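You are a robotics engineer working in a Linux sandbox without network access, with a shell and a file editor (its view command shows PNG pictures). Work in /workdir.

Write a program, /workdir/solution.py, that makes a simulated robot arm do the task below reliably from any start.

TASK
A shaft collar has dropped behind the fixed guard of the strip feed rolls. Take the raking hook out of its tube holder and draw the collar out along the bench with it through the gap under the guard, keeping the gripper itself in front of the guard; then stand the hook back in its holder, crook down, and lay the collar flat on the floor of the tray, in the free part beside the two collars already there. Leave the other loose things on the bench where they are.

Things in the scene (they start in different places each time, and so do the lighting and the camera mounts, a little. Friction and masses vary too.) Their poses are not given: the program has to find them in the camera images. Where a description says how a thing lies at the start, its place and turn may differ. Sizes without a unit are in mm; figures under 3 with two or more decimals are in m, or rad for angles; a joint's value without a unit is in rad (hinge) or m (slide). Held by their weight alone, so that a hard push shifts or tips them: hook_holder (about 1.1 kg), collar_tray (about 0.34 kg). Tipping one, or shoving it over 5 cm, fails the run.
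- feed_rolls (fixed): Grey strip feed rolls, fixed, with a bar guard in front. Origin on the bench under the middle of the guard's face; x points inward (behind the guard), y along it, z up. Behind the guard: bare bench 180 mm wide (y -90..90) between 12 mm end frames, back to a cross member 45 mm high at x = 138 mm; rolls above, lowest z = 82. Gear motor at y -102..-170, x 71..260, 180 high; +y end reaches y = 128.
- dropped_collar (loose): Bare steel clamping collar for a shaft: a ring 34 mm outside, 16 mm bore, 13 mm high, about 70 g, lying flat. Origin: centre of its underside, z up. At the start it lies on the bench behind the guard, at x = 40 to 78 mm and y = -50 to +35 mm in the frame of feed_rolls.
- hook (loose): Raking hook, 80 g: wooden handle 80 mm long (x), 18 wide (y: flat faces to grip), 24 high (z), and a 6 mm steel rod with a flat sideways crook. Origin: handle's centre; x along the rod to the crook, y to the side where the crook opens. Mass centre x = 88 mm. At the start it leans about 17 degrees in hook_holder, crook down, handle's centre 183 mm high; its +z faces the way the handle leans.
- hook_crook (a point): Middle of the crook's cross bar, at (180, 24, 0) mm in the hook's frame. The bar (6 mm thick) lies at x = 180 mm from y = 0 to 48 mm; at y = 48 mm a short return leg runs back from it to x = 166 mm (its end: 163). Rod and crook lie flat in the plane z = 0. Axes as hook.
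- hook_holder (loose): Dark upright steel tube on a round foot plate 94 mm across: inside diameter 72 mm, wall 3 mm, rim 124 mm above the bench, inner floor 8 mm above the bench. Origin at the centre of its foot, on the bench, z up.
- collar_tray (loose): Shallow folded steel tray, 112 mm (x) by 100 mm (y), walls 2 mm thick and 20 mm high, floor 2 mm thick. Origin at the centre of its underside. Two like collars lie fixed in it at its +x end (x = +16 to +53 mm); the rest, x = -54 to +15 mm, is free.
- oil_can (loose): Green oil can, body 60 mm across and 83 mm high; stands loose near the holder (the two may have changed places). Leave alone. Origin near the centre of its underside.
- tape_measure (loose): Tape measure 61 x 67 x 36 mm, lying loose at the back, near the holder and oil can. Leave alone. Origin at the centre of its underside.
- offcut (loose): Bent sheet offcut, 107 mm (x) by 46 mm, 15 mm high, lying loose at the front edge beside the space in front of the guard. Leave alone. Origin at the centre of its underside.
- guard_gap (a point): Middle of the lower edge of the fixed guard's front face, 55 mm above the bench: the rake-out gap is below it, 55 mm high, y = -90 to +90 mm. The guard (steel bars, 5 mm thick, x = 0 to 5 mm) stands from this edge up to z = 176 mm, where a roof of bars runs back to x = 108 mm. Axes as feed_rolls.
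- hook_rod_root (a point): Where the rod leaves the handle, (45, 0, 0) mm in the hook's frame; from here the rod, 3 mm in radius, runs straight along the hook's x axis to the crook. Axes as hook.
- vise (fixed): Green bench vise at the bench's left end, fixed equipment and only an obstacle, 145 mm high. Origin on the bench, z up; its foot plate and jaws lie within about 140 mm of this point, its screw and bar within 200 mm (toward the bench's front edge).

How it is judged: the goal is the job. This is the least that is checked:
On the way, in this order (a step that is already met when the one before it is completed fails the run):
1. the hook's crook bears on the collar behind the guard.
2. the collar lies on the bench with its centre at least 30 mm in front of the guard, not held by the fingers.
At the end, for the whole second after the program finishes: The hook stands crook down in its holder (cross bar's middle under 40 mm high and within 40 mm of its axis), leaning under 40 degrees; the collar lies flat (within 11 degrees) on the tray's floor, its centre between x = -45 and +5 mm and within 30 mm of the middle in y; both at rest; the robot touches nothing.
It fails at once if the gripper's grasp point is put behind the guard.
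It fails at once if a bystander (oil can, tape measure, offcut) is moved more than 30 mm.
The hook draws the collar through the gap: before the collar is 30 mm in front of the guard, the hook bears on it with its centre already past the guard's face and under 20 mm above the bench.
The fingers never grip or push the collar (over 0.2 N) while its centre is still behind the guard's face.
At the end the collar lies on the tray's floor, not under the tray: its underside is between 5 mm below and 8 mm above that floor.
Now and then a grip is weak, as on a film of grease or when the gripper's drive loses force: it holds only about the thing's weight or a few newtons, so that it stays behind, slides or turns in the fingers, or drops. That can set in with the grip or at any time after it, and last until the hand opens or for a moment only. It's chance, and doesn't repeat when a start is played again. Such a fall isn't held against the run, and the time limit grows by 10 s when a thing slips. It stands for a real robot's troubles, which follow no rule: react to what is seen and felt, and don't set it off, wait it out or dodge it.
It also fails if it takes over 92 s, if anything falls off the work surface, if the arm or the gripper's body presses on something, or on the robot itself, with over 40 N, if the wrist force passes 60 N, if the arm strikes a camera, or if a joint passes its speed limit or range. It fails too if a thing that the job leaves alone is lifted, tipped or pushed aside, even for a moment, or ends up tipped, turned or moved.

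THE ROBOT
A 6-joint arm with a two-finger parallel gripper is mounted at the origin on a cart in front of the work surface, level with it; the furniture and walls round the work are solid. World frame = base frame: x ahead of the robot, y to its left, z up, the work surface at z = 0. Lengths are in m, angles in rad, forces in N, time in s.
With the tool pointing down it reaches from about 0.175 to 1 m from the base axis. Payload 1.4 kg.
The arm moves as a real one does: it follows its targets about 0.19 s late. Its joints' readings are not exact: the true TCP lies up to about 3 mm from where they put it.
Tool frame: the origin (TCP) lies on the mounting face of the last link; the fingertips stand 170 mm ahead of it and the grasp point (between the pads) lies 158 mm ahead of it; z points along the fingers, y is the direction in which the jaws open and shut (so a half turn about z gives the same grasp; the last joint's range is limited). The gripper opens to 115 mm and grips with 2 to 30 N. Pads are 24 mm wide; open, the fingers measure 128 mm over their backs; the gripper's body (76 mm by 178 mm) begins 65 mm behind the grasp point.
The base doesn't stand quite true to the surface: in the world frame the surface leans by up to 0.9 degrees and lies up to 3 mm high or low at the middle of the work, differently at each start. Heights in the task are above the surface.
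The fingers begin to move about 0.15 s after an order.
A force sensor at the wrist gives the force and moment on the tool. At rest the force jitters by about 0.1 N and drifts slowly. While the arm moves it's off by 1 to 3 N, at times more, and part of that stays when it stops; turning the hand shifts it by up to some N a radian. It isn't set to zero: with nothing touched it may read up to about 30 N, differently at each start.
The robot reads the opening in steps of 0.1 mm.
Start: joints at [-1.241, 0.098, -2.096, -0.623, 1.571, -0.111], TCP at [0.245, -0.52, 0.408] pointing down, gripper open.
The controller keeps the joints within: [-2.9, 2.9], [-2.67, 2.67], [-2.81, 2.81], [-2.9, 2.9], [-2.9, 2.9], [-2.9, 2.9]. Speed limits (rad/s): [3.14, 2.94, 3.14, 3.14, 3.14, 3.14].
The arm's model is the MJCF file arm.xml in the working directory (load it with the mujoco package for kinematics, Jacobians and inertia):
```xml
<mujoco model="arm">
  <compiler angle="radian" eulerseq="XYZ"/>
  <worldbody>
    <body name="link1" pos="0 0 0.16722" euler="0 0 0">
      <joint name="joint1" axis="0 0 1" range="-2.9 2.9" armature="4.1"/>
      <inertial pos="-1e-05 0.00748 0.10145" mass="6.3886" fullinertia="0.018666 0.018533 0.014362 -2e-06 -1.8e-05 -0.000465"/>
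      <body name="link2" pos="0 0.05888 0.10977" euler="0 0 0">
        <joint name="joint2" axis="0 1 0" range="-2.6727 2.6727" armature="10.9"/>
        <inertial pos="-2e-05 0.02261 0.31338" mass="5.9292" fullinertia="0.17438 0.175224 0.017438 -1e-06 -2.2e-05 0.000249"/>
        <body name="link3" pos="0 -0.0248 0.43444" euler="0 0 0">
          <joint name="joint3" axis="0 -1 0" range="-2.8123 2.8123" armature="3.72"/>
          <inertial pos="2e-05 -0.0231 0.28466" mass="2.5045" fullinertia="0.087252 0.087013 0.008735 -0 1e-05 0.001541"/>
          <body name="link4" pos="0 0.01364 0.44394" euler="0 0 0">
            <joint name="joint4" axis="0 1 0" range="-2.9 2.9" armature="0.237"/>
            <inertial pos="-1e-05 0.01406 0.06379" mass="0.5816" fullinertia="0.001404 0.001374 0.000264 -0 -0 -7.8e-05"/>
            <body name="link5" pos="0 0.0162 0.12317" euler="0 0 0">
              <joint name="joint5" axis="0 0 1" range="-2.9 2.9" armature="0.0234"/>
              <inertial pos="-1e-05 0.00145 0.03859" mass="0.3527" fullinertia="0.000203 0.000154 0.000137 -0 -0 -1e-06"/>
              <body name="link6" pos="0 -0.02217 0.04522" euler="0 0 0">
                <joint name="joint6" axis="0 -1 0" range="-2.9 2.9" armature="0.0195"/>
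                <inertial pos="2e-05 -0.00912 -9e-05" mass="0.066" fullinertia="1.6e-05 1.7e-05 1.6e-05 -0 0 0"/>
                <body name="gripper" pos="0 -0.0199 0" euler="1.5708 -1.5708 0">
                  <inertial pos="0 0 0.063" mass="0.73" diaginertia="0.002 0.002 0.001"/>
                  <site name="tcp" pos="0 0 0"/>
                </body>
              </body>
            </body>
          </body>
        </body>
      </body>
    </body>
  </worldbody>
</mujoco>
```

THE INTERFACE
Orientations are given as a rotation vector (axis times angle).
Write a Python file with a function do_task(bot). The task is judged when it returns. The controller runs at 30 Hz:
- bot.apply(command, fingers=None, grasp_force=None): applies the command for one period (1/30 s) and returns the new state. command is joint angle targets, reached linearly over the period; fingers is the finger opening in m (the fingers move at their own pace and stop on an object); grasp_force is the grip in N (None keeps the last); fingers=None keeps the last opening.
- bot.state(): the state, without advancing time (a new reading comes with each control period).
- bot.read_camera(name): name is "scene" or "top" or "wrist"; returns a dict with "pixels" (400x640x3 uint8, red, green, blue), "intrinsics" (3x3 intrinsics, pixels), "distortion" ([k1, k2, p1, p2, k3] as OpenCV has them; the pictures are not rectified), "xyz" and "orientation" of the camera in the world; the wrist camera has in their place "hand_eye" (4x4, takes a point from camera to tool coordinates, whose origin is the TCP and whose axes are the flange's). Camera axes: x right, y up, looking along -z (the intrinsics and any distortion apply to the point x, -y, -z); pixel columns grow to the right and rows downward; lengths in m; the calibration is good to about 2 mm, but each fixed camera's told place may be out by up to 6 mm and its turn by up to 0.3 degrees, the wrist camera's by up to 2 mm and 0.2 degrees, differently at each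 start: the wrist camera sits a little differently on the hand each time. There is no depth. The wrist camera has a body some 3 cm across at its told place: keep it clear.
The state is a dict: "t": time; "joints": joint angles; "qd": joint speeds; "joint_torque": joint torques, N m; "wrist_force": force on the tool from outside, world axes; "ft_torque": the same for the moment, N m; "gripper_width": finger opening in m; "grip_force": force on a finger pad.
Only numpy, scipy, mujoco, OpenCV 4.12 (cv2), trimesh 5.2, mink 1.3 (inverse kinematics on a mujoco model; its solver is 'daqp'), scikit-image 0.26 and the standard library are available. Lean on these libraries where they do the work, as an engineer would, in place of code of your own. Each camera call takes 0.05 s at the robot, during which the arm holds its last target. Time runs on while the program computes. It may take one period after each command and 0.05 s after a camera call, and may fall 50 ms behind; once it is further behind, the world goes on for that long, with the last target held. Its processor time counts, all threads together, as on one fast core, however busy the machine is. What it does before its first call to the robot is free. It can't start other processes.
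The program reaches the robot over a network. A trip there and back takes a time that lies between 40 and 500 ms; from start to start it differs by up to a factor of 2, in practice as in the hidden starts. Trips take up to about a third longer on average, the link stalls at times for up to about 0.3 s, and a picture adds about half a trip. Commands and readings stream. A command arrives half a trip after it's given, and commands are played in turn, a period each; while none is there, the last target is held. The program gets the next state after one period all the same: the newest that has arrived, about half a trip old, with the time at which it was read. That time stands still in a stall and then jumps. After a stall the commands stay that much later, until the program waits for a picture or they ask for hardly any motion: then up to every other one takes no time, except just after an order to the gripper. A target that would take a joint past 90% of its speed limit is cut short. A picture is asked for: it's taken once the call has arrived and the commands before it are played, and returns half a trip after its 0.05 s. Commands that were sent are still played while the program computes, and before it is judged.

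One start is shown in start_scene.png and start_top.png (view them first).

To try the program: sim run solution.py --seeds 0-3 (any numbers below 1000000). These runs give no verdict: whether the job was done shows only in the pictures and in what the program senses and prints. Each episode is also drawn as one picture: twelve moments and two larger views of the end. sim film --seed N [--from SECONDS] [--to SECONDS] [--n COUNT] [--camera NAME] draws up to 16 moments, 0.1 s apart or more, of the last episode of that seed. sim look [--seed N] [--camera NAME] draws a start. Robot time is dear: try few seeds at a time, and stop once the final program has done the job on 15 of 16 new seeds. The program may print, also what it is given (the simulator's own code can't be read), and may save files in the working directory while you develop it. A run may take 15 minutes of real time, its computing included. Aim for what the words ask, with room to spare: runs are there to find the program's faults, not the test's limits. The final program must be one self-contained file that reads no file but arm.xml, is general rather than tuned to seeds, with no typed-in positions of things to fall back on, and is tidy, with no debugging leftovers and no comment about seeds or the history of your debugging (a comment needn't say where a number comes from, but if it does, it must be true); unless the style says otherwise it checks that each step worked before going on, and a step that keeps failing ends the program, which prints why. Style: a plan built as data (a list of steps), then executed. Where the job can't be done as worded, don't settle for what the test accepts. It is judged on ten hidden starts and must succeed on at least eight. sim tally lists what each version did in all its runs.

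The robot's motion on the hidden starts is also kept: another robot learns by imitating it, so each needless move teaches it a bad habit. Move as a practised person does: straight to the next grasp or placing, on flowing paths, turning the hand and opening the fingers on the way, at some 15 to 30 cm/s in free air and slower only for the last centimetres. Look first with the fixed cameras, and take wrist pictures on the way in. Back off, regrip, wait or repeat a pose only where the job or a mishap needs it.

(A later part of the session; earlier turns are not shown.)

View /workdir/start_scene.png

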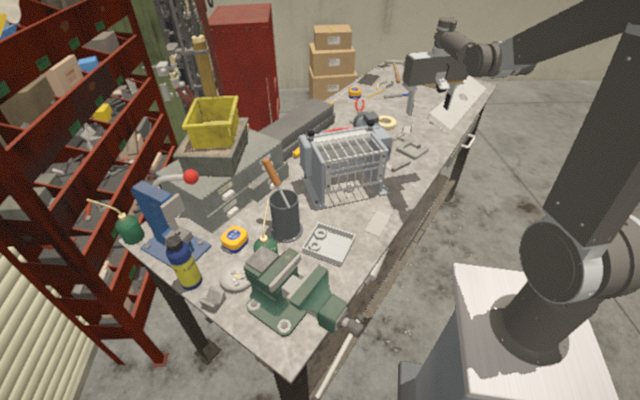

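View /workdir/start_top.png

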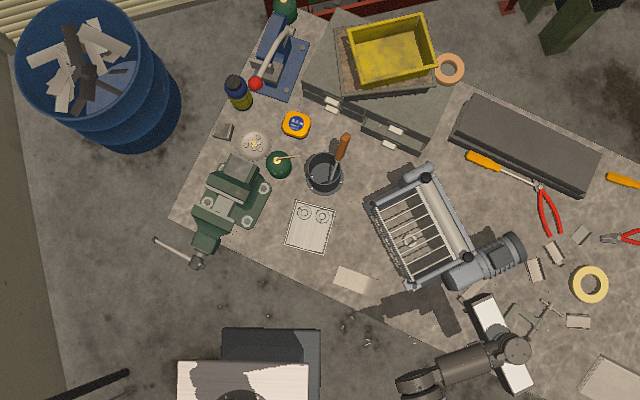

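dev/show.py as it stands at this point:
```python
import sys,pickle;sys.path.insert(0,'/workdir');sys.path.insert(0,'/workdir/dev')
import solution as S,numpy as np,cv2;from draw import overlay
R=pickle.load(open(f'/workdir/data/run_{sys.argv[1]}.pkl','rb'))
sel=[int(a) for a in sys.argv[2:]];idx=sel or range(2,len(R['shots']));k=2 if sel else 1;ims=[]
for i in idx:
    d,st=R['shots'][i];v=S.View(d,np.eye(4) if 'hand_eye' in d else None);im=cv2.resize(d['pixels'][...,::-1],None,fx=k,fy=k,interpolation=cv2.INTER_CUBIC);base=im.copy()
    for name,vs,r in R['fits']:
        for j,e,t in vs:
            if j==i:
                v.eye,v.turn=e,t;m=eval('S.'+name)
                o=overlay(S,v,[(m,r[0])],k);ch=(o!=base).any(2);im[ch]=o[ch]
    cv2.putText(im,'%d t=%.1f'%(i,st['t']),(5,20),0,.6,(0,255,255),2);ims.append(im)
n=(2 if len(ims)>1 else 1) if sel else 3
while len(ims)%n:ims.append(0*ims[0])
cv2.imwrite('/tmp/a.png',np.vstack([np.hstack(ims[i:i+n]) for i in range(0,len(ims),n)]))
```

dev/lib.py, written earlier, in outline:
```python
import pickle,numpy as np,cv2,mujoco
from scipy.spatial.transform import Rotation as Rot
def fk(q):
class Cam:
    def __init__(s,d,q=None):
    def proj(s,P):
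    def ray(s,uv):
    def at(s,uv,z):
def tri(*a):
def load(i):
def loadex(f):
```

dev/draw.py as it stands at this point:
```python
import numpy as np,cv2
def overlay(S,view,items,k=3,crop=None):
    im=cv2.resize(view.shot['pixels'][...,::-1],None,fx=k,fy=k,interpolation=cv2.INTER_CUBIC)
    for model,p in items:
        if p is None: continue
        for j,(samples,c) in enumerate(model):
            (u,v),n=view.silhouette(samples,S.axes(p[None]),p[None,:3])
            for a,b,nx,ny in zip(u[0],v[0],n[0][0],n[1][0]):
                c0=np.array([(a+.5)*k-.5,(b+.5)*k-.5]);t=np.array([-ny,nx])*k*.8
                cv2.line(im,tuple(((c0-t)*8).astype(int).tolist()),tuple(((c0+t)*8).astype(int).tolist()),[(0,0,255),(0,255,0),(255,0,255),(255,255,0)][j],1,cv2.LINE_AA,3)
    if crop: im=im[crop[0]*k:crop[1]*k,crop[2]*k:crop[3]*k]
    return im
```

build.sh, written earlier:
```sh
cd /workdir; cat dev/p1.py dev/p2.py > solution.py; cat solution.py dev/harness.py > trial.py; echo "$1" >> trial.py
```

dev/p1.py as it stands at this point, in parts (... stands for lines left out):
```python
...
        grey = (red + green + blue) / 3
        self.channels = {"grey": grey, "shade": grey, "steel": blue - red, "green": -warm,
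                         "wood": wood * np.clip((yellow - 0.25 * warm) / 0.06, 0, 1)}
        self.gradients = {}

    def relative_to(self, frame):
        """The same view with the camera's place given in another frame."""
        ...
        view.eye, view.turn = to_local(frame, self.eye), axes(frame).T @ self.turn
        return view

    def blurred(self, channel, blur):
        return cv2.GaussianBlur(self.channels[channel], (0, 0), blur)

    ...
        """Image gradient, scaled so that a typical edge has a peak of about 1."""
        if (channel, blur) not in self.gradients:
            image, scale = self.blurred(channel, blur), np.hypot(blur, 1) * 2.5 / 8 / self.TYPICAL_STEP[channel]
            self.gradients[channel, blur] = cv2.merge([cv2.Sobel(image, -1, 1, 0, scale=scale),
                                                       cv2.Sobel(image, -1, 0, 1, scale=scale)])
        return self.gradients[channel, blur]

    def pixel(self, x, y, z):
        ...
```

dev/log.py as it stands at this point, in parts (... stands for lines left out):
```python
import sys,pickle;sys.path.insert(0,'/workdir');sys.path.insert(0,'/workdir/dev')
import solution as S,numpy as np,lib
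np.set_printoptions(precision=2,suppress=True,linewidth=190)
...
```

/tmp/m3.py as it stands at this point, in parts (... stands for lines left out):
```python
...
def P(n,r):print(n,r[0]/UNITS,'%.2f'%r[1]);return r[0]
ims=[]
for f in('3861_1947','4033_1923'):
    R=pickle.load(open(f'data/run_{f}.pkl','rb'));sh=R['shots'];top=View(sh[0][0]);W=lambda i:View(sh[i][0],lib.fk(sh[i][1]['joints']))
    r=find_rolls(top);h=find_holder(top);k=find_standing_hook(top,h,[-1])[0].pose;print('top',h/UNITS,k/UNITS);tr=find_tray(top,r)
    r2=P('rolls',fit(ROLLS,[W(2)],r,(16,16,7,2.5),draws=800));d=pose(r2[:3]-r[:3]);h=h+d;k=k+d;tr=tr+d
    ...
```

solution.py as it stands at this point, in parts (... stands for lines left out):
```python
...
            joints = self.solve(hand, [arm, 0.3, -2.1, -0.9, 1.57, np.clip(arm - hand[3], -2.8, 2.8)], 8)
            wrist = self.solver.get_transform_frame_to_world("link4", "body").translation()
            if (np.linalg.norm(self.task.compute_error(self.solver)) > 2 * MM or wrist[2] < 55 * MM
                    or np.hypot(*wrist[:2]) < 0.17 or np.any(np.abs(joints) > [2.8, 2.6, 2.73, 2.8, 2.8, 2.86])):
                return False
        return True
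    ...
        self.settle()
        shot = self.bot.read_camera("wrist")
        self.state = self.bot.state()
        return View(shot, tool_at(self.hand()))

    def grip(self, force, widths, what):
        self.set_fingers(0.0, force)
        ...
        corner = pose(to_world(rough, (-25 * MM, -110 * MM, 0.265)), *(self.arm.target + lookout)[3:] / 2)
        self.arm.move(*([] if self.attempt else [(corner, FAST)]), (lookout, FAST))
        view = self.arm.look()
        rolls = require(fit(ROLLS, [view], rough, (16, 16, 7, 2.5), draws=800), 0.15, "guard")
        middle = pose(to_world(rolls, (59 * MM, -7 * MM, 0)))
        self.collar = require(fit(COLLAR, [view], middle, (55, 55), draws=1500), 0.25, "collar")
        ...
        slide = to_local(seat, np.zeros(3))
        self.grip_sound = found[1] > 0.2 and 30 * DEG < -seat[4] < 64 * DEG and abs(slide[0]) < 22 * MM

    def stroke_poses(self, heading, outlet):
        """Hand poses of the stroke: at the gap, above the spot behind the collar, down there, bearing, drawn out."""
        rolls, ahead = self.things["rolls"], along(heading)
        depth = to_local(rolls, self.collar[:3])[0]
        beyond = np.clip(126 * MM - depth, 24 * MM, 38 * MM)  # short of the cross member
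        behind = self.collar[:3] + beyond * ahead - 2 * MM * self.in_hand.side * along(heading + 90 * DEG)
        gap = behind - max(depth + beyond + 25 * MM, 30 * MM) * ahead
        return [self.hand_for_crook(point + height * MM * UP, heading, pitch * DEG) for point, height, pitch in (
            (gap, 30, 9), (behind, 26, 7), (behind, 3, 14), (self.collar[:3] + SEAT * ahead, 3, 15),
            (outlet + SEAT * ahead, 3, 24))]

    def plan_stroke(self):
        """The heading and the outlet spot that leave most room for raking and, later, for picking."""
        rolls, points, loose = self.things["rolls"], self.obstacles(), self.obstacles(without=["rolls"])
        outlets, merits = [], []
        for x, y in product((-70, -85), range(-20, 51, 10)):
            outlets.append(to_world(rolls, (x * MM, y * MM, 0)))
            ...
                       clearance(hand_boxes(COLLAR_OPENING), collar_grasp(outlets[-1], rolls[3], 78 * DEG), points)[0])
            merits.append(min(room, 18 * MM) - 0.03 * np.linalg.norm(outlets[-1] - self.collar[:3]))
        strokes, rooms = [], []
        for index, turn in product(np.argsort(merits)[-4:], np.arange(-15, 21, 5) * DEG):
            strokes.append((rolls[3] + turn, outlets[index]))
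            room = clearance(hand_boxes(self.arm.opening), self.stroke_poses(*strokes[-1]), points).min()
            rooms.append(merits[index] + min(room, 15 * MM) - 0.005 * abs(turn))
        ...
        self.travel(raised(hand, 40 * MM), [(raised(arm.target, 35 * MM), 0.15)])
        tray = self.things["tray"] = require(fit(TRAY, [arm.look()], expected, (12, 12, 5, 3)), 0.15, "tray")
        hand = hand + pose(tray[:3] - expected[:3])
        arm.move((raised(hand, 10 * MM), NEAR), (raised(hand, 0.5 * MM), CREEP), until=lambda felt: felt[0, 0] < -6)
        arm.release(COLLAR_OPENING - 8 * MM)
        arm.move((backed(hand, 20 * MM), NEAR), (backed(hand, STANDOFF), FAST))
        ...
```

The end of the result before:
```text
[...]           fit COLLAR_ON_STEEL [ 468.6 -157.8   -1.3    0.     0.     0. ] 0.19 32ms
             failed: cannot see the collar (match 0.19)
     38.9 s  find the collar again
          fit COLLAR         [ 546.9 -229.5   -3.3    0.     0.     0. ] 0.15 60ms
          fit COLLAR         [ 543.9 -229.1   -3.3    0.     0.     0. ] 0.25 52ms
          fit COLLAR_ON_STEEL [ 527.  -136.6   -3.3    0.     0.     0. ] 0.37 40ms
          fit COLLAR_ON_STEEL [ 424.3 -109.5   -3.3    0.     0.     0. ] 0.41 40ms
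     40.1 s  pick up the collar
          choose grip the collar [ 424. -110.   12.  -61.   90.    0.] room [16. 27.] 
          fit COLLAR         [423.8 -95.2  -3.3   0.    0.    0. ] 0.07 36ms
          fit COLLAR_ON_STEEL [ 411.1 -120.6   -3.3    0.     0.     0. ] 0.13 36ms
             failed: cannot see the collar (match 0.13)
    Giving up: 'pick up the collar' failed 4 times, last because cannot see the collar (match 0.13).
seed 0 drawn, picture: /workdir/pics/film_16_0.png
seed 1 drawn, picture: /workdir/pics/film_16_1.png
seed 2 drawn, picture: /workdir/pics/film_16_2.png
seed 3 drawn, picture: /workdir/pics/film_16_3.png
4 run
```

```bash
cd /workdir; python dev/show.py 3654_2077 8 9 10 11; cp /tmp/a.png /tmp/b.png;  python dev/show.py 3679_2161 9 10 6 7; cat > /tmp/r.py <<'E'
import sys;sys.path.insert(0,'/workdir');from solution import *
np.set_printoptions(precision=2,suppress=True,linewidth=150)
class B:
    def state(s):return dict(joints=[-1.241,.098,-2.096,-.623,1.571,-.111],gripper_width=.1)
j=Job(B());a=j.arm
rolls=pose((.418,-.356,0),-55*DEG);j.things={'rolls':rolls};j.collar=pose((.435,-.408,0))
for tw in(-15,0,15):
  R=axes(pose((0,0,0),0,42*DEG,tw*DEG));j.in_hand=Hook(pose_of((0,0,0),R.T),-1,False)
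  for turn in(-15,0):
    for h in j.stroke_poses(rolls[3]+turn*DEG,to_world(rolls,(-.07,.03,0))):
        ok=a.reaches(h);print(tw,turn,h/UNITS,ok,a.solver.q,a.solver.get_transform_frame_to_world("link4","body").translation())
E
python /tmp/r.py
```

View /tmp/b.png

View /tmp/a.png

```text
-15 -15 [ 372.17 -159.36   58.16  -67.6    51.31  -14.81] True [-0.26  0.75 -2.62 -2.08  0.9   0.73] [ 0.2  -0.    0.16]
-15 -15 [ 411.32 -266.93   47.94  -68.13   49.24  -14.89] True [-0.47  0.87 -2.43 -2.18  0.96  0.47] [ 0.26 -0.08  0.12]
-15 -15 [ 412.69 -270.7    46.55  -66.29   56.47  -14.54] True [-0.51  0.77 -2.44 -2.01  1.05  0.47] [ 0.26 -0.09  0.15]
-15 -15 [ 404.93 -255.2    49.59  -66.03   57.5   -14.48] True [-0.49  0.74 -2.48 -1.99  1.05  0.5 ] [ 0.25 -0.08  0.16]
-15 -15 [ 375.58 -137.52   76.21  -63.78   66.75  -13.68] True [-0.29  0.4  -2.65 -1.6   1.12  0.74] [ 0.21 -0.01  0.23]
-15 0 [ 309.96 -184.1    58.16  -52.6    51.31  -14.81] False [-0.46  1.09 -2.68 -2.77  1.1   0.23] [ 0.13 -0.01  0.12]
-15 0 [ 375.62 -277.87   47.94  -53.13   49.24  -14.89] True [-0.61  1.   -2.47 -2.55  1.17  0.09] [ 0.21 -0.09  0.09]
-15 0 [ 377.92 -281.15   46.55  -51.29   56.47  -14.54] True [-0.63  0.88 -2.5  -2.34  1.22  0.09] [ 0.21 -0.1   0.12]
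-15 0 [ 366.41 -268.19   49.59  -51.03   57.5   -14.48] True [-0.62  0.86 -2.54 -2.35  1.22  0.1 ] [ 0.2  -0.09  0.13]
-15 0 [ 339.24 -149.37   76.21  -48.78   66.75  -13.68] False [-0.39  0.55 -2.75 -2.01  1.19  0.36] [ 0.16 -0.02  0.21]
0 -15 [ 372.17 -159.36   58.16  -70.     51.      0.  ] True [-0.32  0.89 -2.63 -2.41  1.05  0.78] [ 0.18 -0.01  0.14]
0 -15 [ 411.32 -266.93   47.94  -70.     49.      0.  ] True [-0.54  0.93 -2.44 -2.39  1.14  0.55] [ 0.24 -0.09  0.1 ]
0 -15 [ 412.69 -270.7    46.55  -70.     56.      0.  ] True [-0.57  0.82 -2.46 -2.21  1.23  0.56] [ 0.24 -0.1   0.13]
0 -15 [ 404.93 -255.2    49.59  -70.     57.      0.  ] True [-0.56  0.8  -2.5  -2.2   1.23  0.58] [ 0.23 -0.09  0.14]
0 -15 [ 375.58 -137.52   76.21  -70.     66.      0.  ] True [-0.36  0.51 -2.69 -1.91  1.26  0.82] [ 0.19 -0.02  0.21]
0 0 [ 309.96 -184.1    58.16  -55.     51.      0.  ] False [-0.58  1.14 -2.69 -2.9   1.33  0.3 ] [ 0.12 -0.02  0.12]
0 0 [ 375.62 -277.87   47.94  -55.     49.      0.  ] True [-0.7   1.02 -2.49 -2.64  1.4   0.2 ] [ 0.19 -0.1   0.09]
0 0 [ 377.92 -281.15   46.55  -55.     56.      0.  ] True [-0.72  0.9  -2.52 -2.42  1.44  0.2 ] [ 0.2  -0.11  0.12]
0 0 [ 366.41 -268.19   49.59  -55.     57.      0.  ] True [-0.71  0.89 -2.56 -2.44  1.44  0.21] [ 0.19 -0.1   0.13]
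0 0 [ 339.24 -149.37   76.21  -55.     66.     -0.  ] False [-0.49  0.64 -2.77 -2.22  1.38  0.44] [ 0.15 -0.02  0.2 ]
15 -15 [ 372.17 -159.36   58.16  -72.4    51.31   14.81] False [-0.39  1.04 -2.61 -2.71  1.21  0.85] [ 0.16 -0.02  0.11]
15 -15 [ 411.32 -266.93   47.94  -71.87   49.24   14.89] True [-0.61  1.01 -2.43 -2.59  1.33  0.65] [ 0.22 -0.1   0.08]
15 -15 [ 412.69 -270.7    46.55  -73.71   56.47   14.54] True [-0.64  0.91 -2.46 -2.42  1.41  0.67] [ 0.22 -0.11  0.11]
15 -15 [ 404.93 -255.2    49.59  -73.97   57.5    14.48] True [-0.63  0.9  -2.5  -2.42  1.41  0.69] [ 0.21 -0.09  0.12]
15 -15 [ 375.58 -137.52   76.21  -76.22   66.75   13.68] True [-0.42  0.68 -2.71 -2.26  1.39  0.92] [ 0.17 -0.02  0.18]
15 0 [ 309.96 -184.1    58.16  -57.4    51.31   14.81] False [-0.7   1.12 -2.69 -2.9   1.57  0.39] [ 0.12 -0.04  0.12]
15 0 [ 375.62 -277.87   47.94  -56.87   49.24   14.89] True [-0.8   1.07 -2.49 -2.73  1.64  0.31] [ 0.17 -0.11  0.08]
15 0 [ 377.92 -281.15   46.55  -58.71   56.47   14.54] True [-0.81  0.95 -2.52 -2.52  1.66  0.32] [ 0.18 -0.12  0.11]
15 0 [ 366.41 -268.19   49.59  -58.97   57.5    14.48] True [-0.81  0.94 -2.56 -2.54  1.66  0.32] [ 0.17 -0.11  0.12]
15 0 [ 339.24 -149.37   76.21  -61.22   66.75   13.68] False [-0.6   0.79 -2.78 -2.47  1.58  0.53] [ 0.13 -0.03  0.18]
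```

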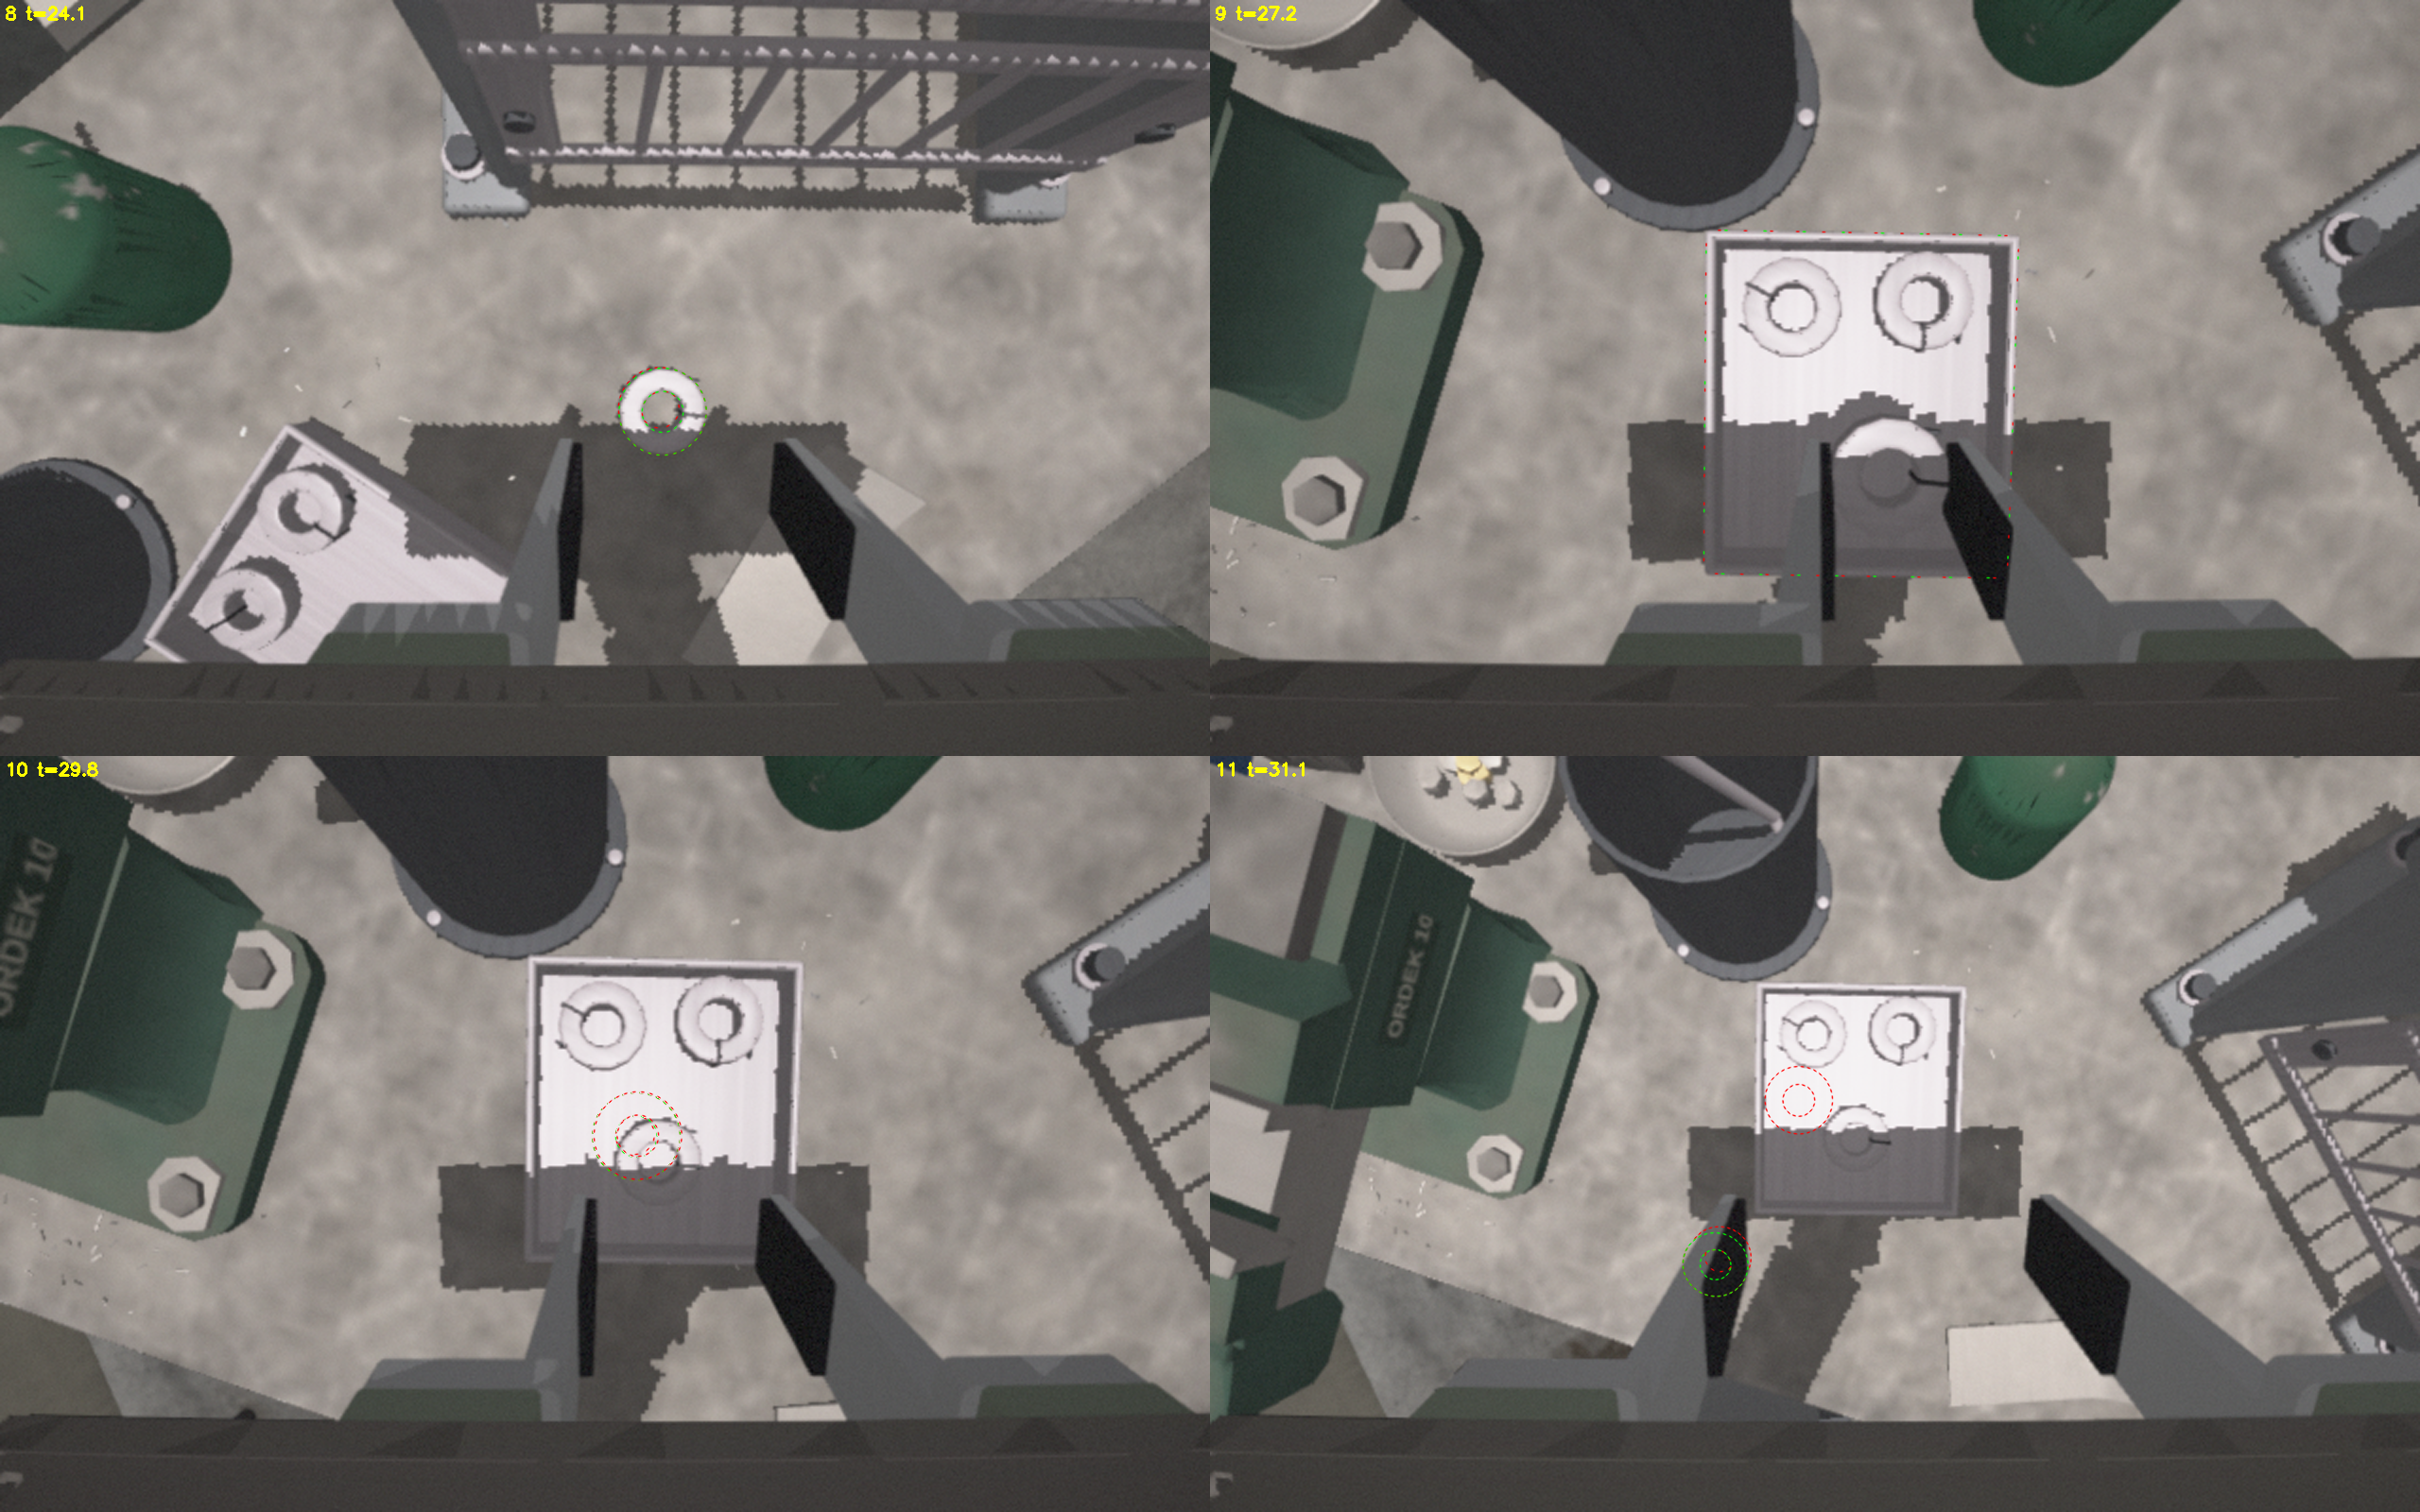

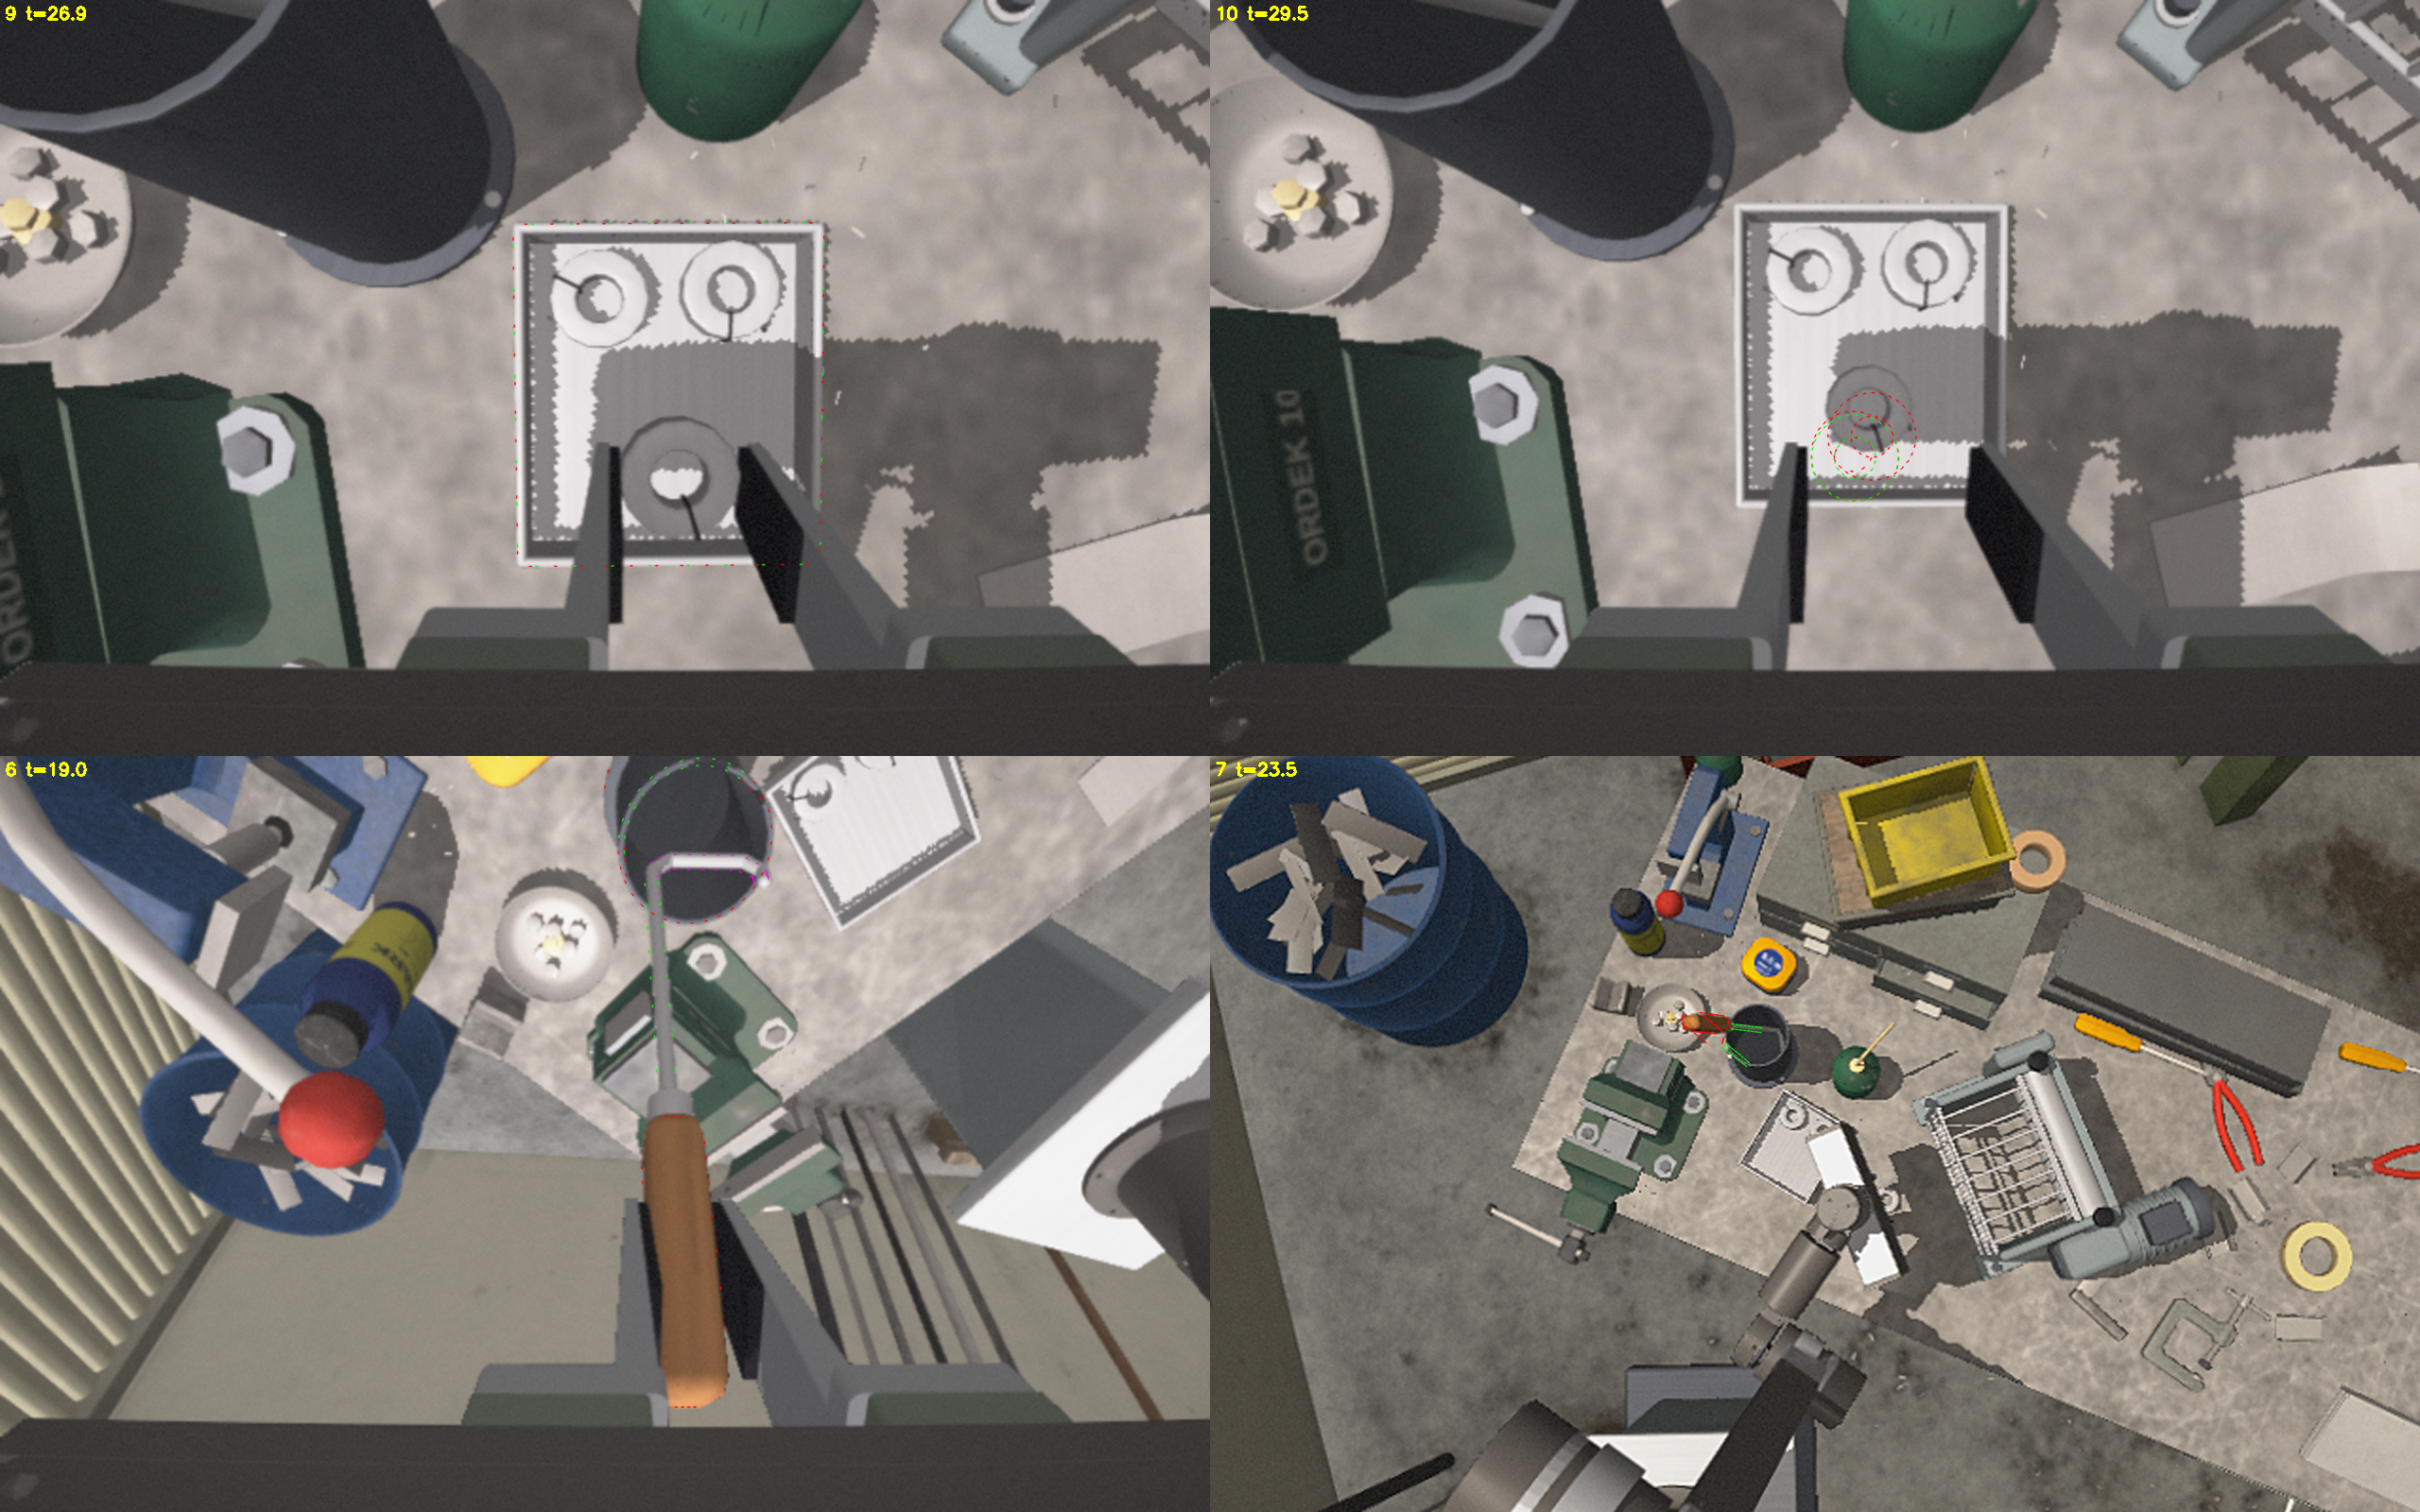

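```bash
cd /workdir; python - <<'E'
s=open('dev/p1.py').read()
def rep(a,b):
    global s
    assert a in s,a
    s=s.replace(a,b)
def between(a,b,new):
    global s
    i=s.index(a);j=s.index(b,i) if b else len(s);s=s[:i]+new+s[j:]
rep("        self.gradients = {}\n","        self.gradients, self.open = {}, np.ones(grey.shape, np.float32)\n")
rep('''    def blurred(self''','''    def ignore(self, corners):
        """Leave out the edges that lie in the picture of a convex body."""
        outline = cv2.convexHull(np.int32(np.transpose(self.pixel(*((corners - self.eye) @ self.turn).T))))
        cv2.fillConvexPoly(self.open, outline, 0)

    def blurred(self''')
between("            self.gradients[channel, blur] = cv2.merge","        return self.gradients",'''            self.gradients[channel, blur] = cv2.merge([cv2.Sobel(image, -1, *order, scale=scale) * self.open
                                                       for order in ((1, 0), (0, 1))])
''')
open('dev/p1.py','w').write(s)
s=open('dev/p2.py').read()
rep('''        return View(shot, tool_at(self.hand()))
''','''        hand, half = self.hand(), self.state["gripper_width"] / 2 / MM
        view = View(shot, tool_at(hand))
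        if not self.held_width:
            for side in (1, -1):
                finger = np.vstack([lattice((x, x), (half - 2, half + back), (-15, 15), step=50)
                                    for x, back in ((14, 8), (-60, 22))])
                view.ignore(to_world(hand, finger * [1, side, 1]))
        return view
''')
between("    def stroke_poses","    def plan_stroke",'''    def stroke_poses(self, heading, outlet):
        """Hand poses of the stroke: at the gap, above the spot behind the collar, down there, bearing, drawn out."""
        rolls, side = self.things["rolls"], self.in_hand.side
        depth, aside, _ = to_local(rolls, self.collar[:3])
        beyond = np.clip(126 * MM - depth, 24 * MM, 38 * MM)  # short of the cross member
        rod = aside - 26 * MM * side  # inside, the rod is turned only so far that it clears the end frames
        limits = np.arctan((rod + np.array([-74, 74]) * MM) / max(depth + 20 * MM, 10 * MM))
        inner = rolls[3] + np.clip(heading - rolls[3], *np.clip(limits, -20 * DEG, 20 * DEG))
        behind = self.collar[:3] + beyond * along(inner) - 2 * MM * side * along(inner + 90 * DEG)
        gap = behind - max(depth + beyond + 25 * MM, 30 * MM) * along(rolls[3])
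        return [self.hand_for_crook(point + height * MM * UP, turn, pitch * DEG) for point, height, turn, pitch in (
            (gap, 29, heading, 18), (behind, 26, inner, 7), (behind, 3, inner, 14),
            (self.collar[:3] + SEAT * along(inner), 3, inner, 15), (outlet + SEAT * along(heading), 3, heading, 24))]

''')
rep("np.arange(-15, 21, 5) * DEG):\n            strokes","np.arange(-35, 21, 5) * DEG):\n            strokes")
rep("(16, 16, 7, 2.5)","(16, 16, 10, 2.5)")
rep("np.hypot(*wrist[:2]) < 0.17","np.hypot(*wrist[:2]) < 0.165")
rep("(raised(hand, 0.5 * MM), CREEP)","(raised(hand, -1 * MM), CREEP)")
open('dev/p2.py','w').write(s)
E
sh dev/build.sh; cat > /tmp/m4.py <<'E'
import sys,time,pickle;sys.path.insert(0,'/workdir/dev');sys.path.insert(0,'/workdir')
import solution as S;from solution import *;import lib;from draw import *
np.set_printoptions(precision=1,suppress=True,linewidth=150)
cases=[]
for f in('3861_1947','3679_2161','3654_2077'):
    R=pickle.load(open(f'data/run_{f}.pkl','rb'));tray=[r for n,v,r in R['fits'] if n=='TRAY'][-1][0]
    for i,(d,st) in enumerate(R['shots']):
        if i>=10 and 'hand_eye' in d and i<17:
            T=lib.fk(st['joints']);v=View(d,T);H=T@np.linalg.inv(TOOL_IN_HAND);hand=pose_of(H[:3,3],H[:3,:3]);half=st['gripper_width']/2/MM
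            for side in (1, -1):
                finger = np.vstack([lattice((x, x), (half - 2, half + back), (-15, 15), step=50) for x, back in ((14, 8), (-60, 22))]);v.ignore(to_world(hand, finger * [1, side, 1]))
            cases.append((f,i,v,tray))
def M(ro,ri,cues):return shape(([circle(r,13,32) for r in ro]+[circle(r,13,16,hole=True) for r in ri],cues))
for step in(.1,.04,.02):
 View.TYPICAL_STEP['shade']=step
 for name,m,bl in(('one',M([16.5],[8.5],[('shade',0,1)]),.6),('two',M([16,17.6],[7.2,8.8],[('shade',0,1)]),.6),('twob',M([16,17.6],[7.2,8.8],[('shade',0,1)]),1.),('sg',M([16.3],[8.7],[('shade',0,.6),('shade',1,.4)]),.8),('three',M([15.5,17,18.5],[6.5,8,9.5],[('shade',0,1)]),.8)):
  out=[]
  for f,i,v,tray in cases:
    v.gradients={};G=lattice((-75,15),(-60,60),(2,2),step=1.5);sc=match(m,[v],np.c_[to_world(tray,G),np.zeros((len(G),3))],bl)
    d=np.hypot(G[:,0]+.0185,G[:,1]);out.append('%.2f/%.2f'%(sc[d<.005].max(),sc[d>.009].max()))
  print(step,name,*out)
v=cases[2][2];cv2.imwrite('/tmp/a.png',(v.shot['pixels'][...,::-1]*(.5+.5*v.open[...,None])).astype('u1'))
E
OMP_NUM_THREADS=1 python /tmp/m4.py
```

View /tmp/a.png

```text
0.1 one 0.58/0.31 0.59/0.36 0.50/0.31 0.43/0.31 0.43/0.28 0.50/0.38 0.31/0.34
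0.1 two 0.57/0.30 0.56/0.33 0.48/0.29 0.42/0.30 0.38/0.27 0.47/0.36 0.30/0.33
0.1 twob 0.56/0.31 0.56/0.34 0.47/0.30 0.40/0.32 0.39/0.30 0.45/0.38 0.30/0.35
0.1 sg 0.43/0.23 0.33/0.24 0.37/0.22 0.35/0.29 0.31/0.27 0.35/0.33 0.26/0.22
0.1 three 0.56/0.30 0.51/0.32 0.45/0.29 0.40/0.30 0.35/0.27 0.44/0.36 0.28/0.31
0.04 one 0.72/0.40 0.71/0.43 0.63/0.38 0.56/0.42 0.53/0.37 0.60/0.46 0.44/0.40
0.04 two 0.69/0.38 0.68/0.41 0.61/0.37 0.54/0.40 0.47/0.36 0.58/0.44 0.43/0.39
0.04 twob 0.69/0.40 0.68/0.43 0.60/0.39 0.53/0.43 0.48/0.38 0.56/0.47 0.44/0.41
0.04 sg 0.51/0.29 0.44/0.31 0.45/0.28 0.43/0.35 0.37/0.32 0.41/0.40 0.35/0.29
0.04 three 0.67/0.38 0.65/0.41 0.57/0.37 0.53/0.40 0.44/0.36 0.56/0.44 0.41/0.37
0.02 one 0.80/0.47 0.78/0.48 0.71/0.45 0.64/0.50 0.59/0.43 0.68/0.51 0.53/0.46
0.02 two 0.75/0.44 0.75/0.47 0.68/0.44 0.62/0.47 0.53/0.43 0.65/0.49 0.52/0.44
0.02 twob 0.75/0.45 0.75/0.49 0.68/0.46 0.60/0.50 0.53/0.45 0.63/0.52 0.53/0.45
0.02 sg 0.55/0.34 0.49/0.35 0.49/0.33 0.48/0.40 0.41/0.36 0.43/0.46 0.41/0.35
0.02 three 0.73/0.44 0.72/0.47 0.64/0.44 0.61/0.47 0.50/0.43 0.63/0.49 0.49/0.43
```

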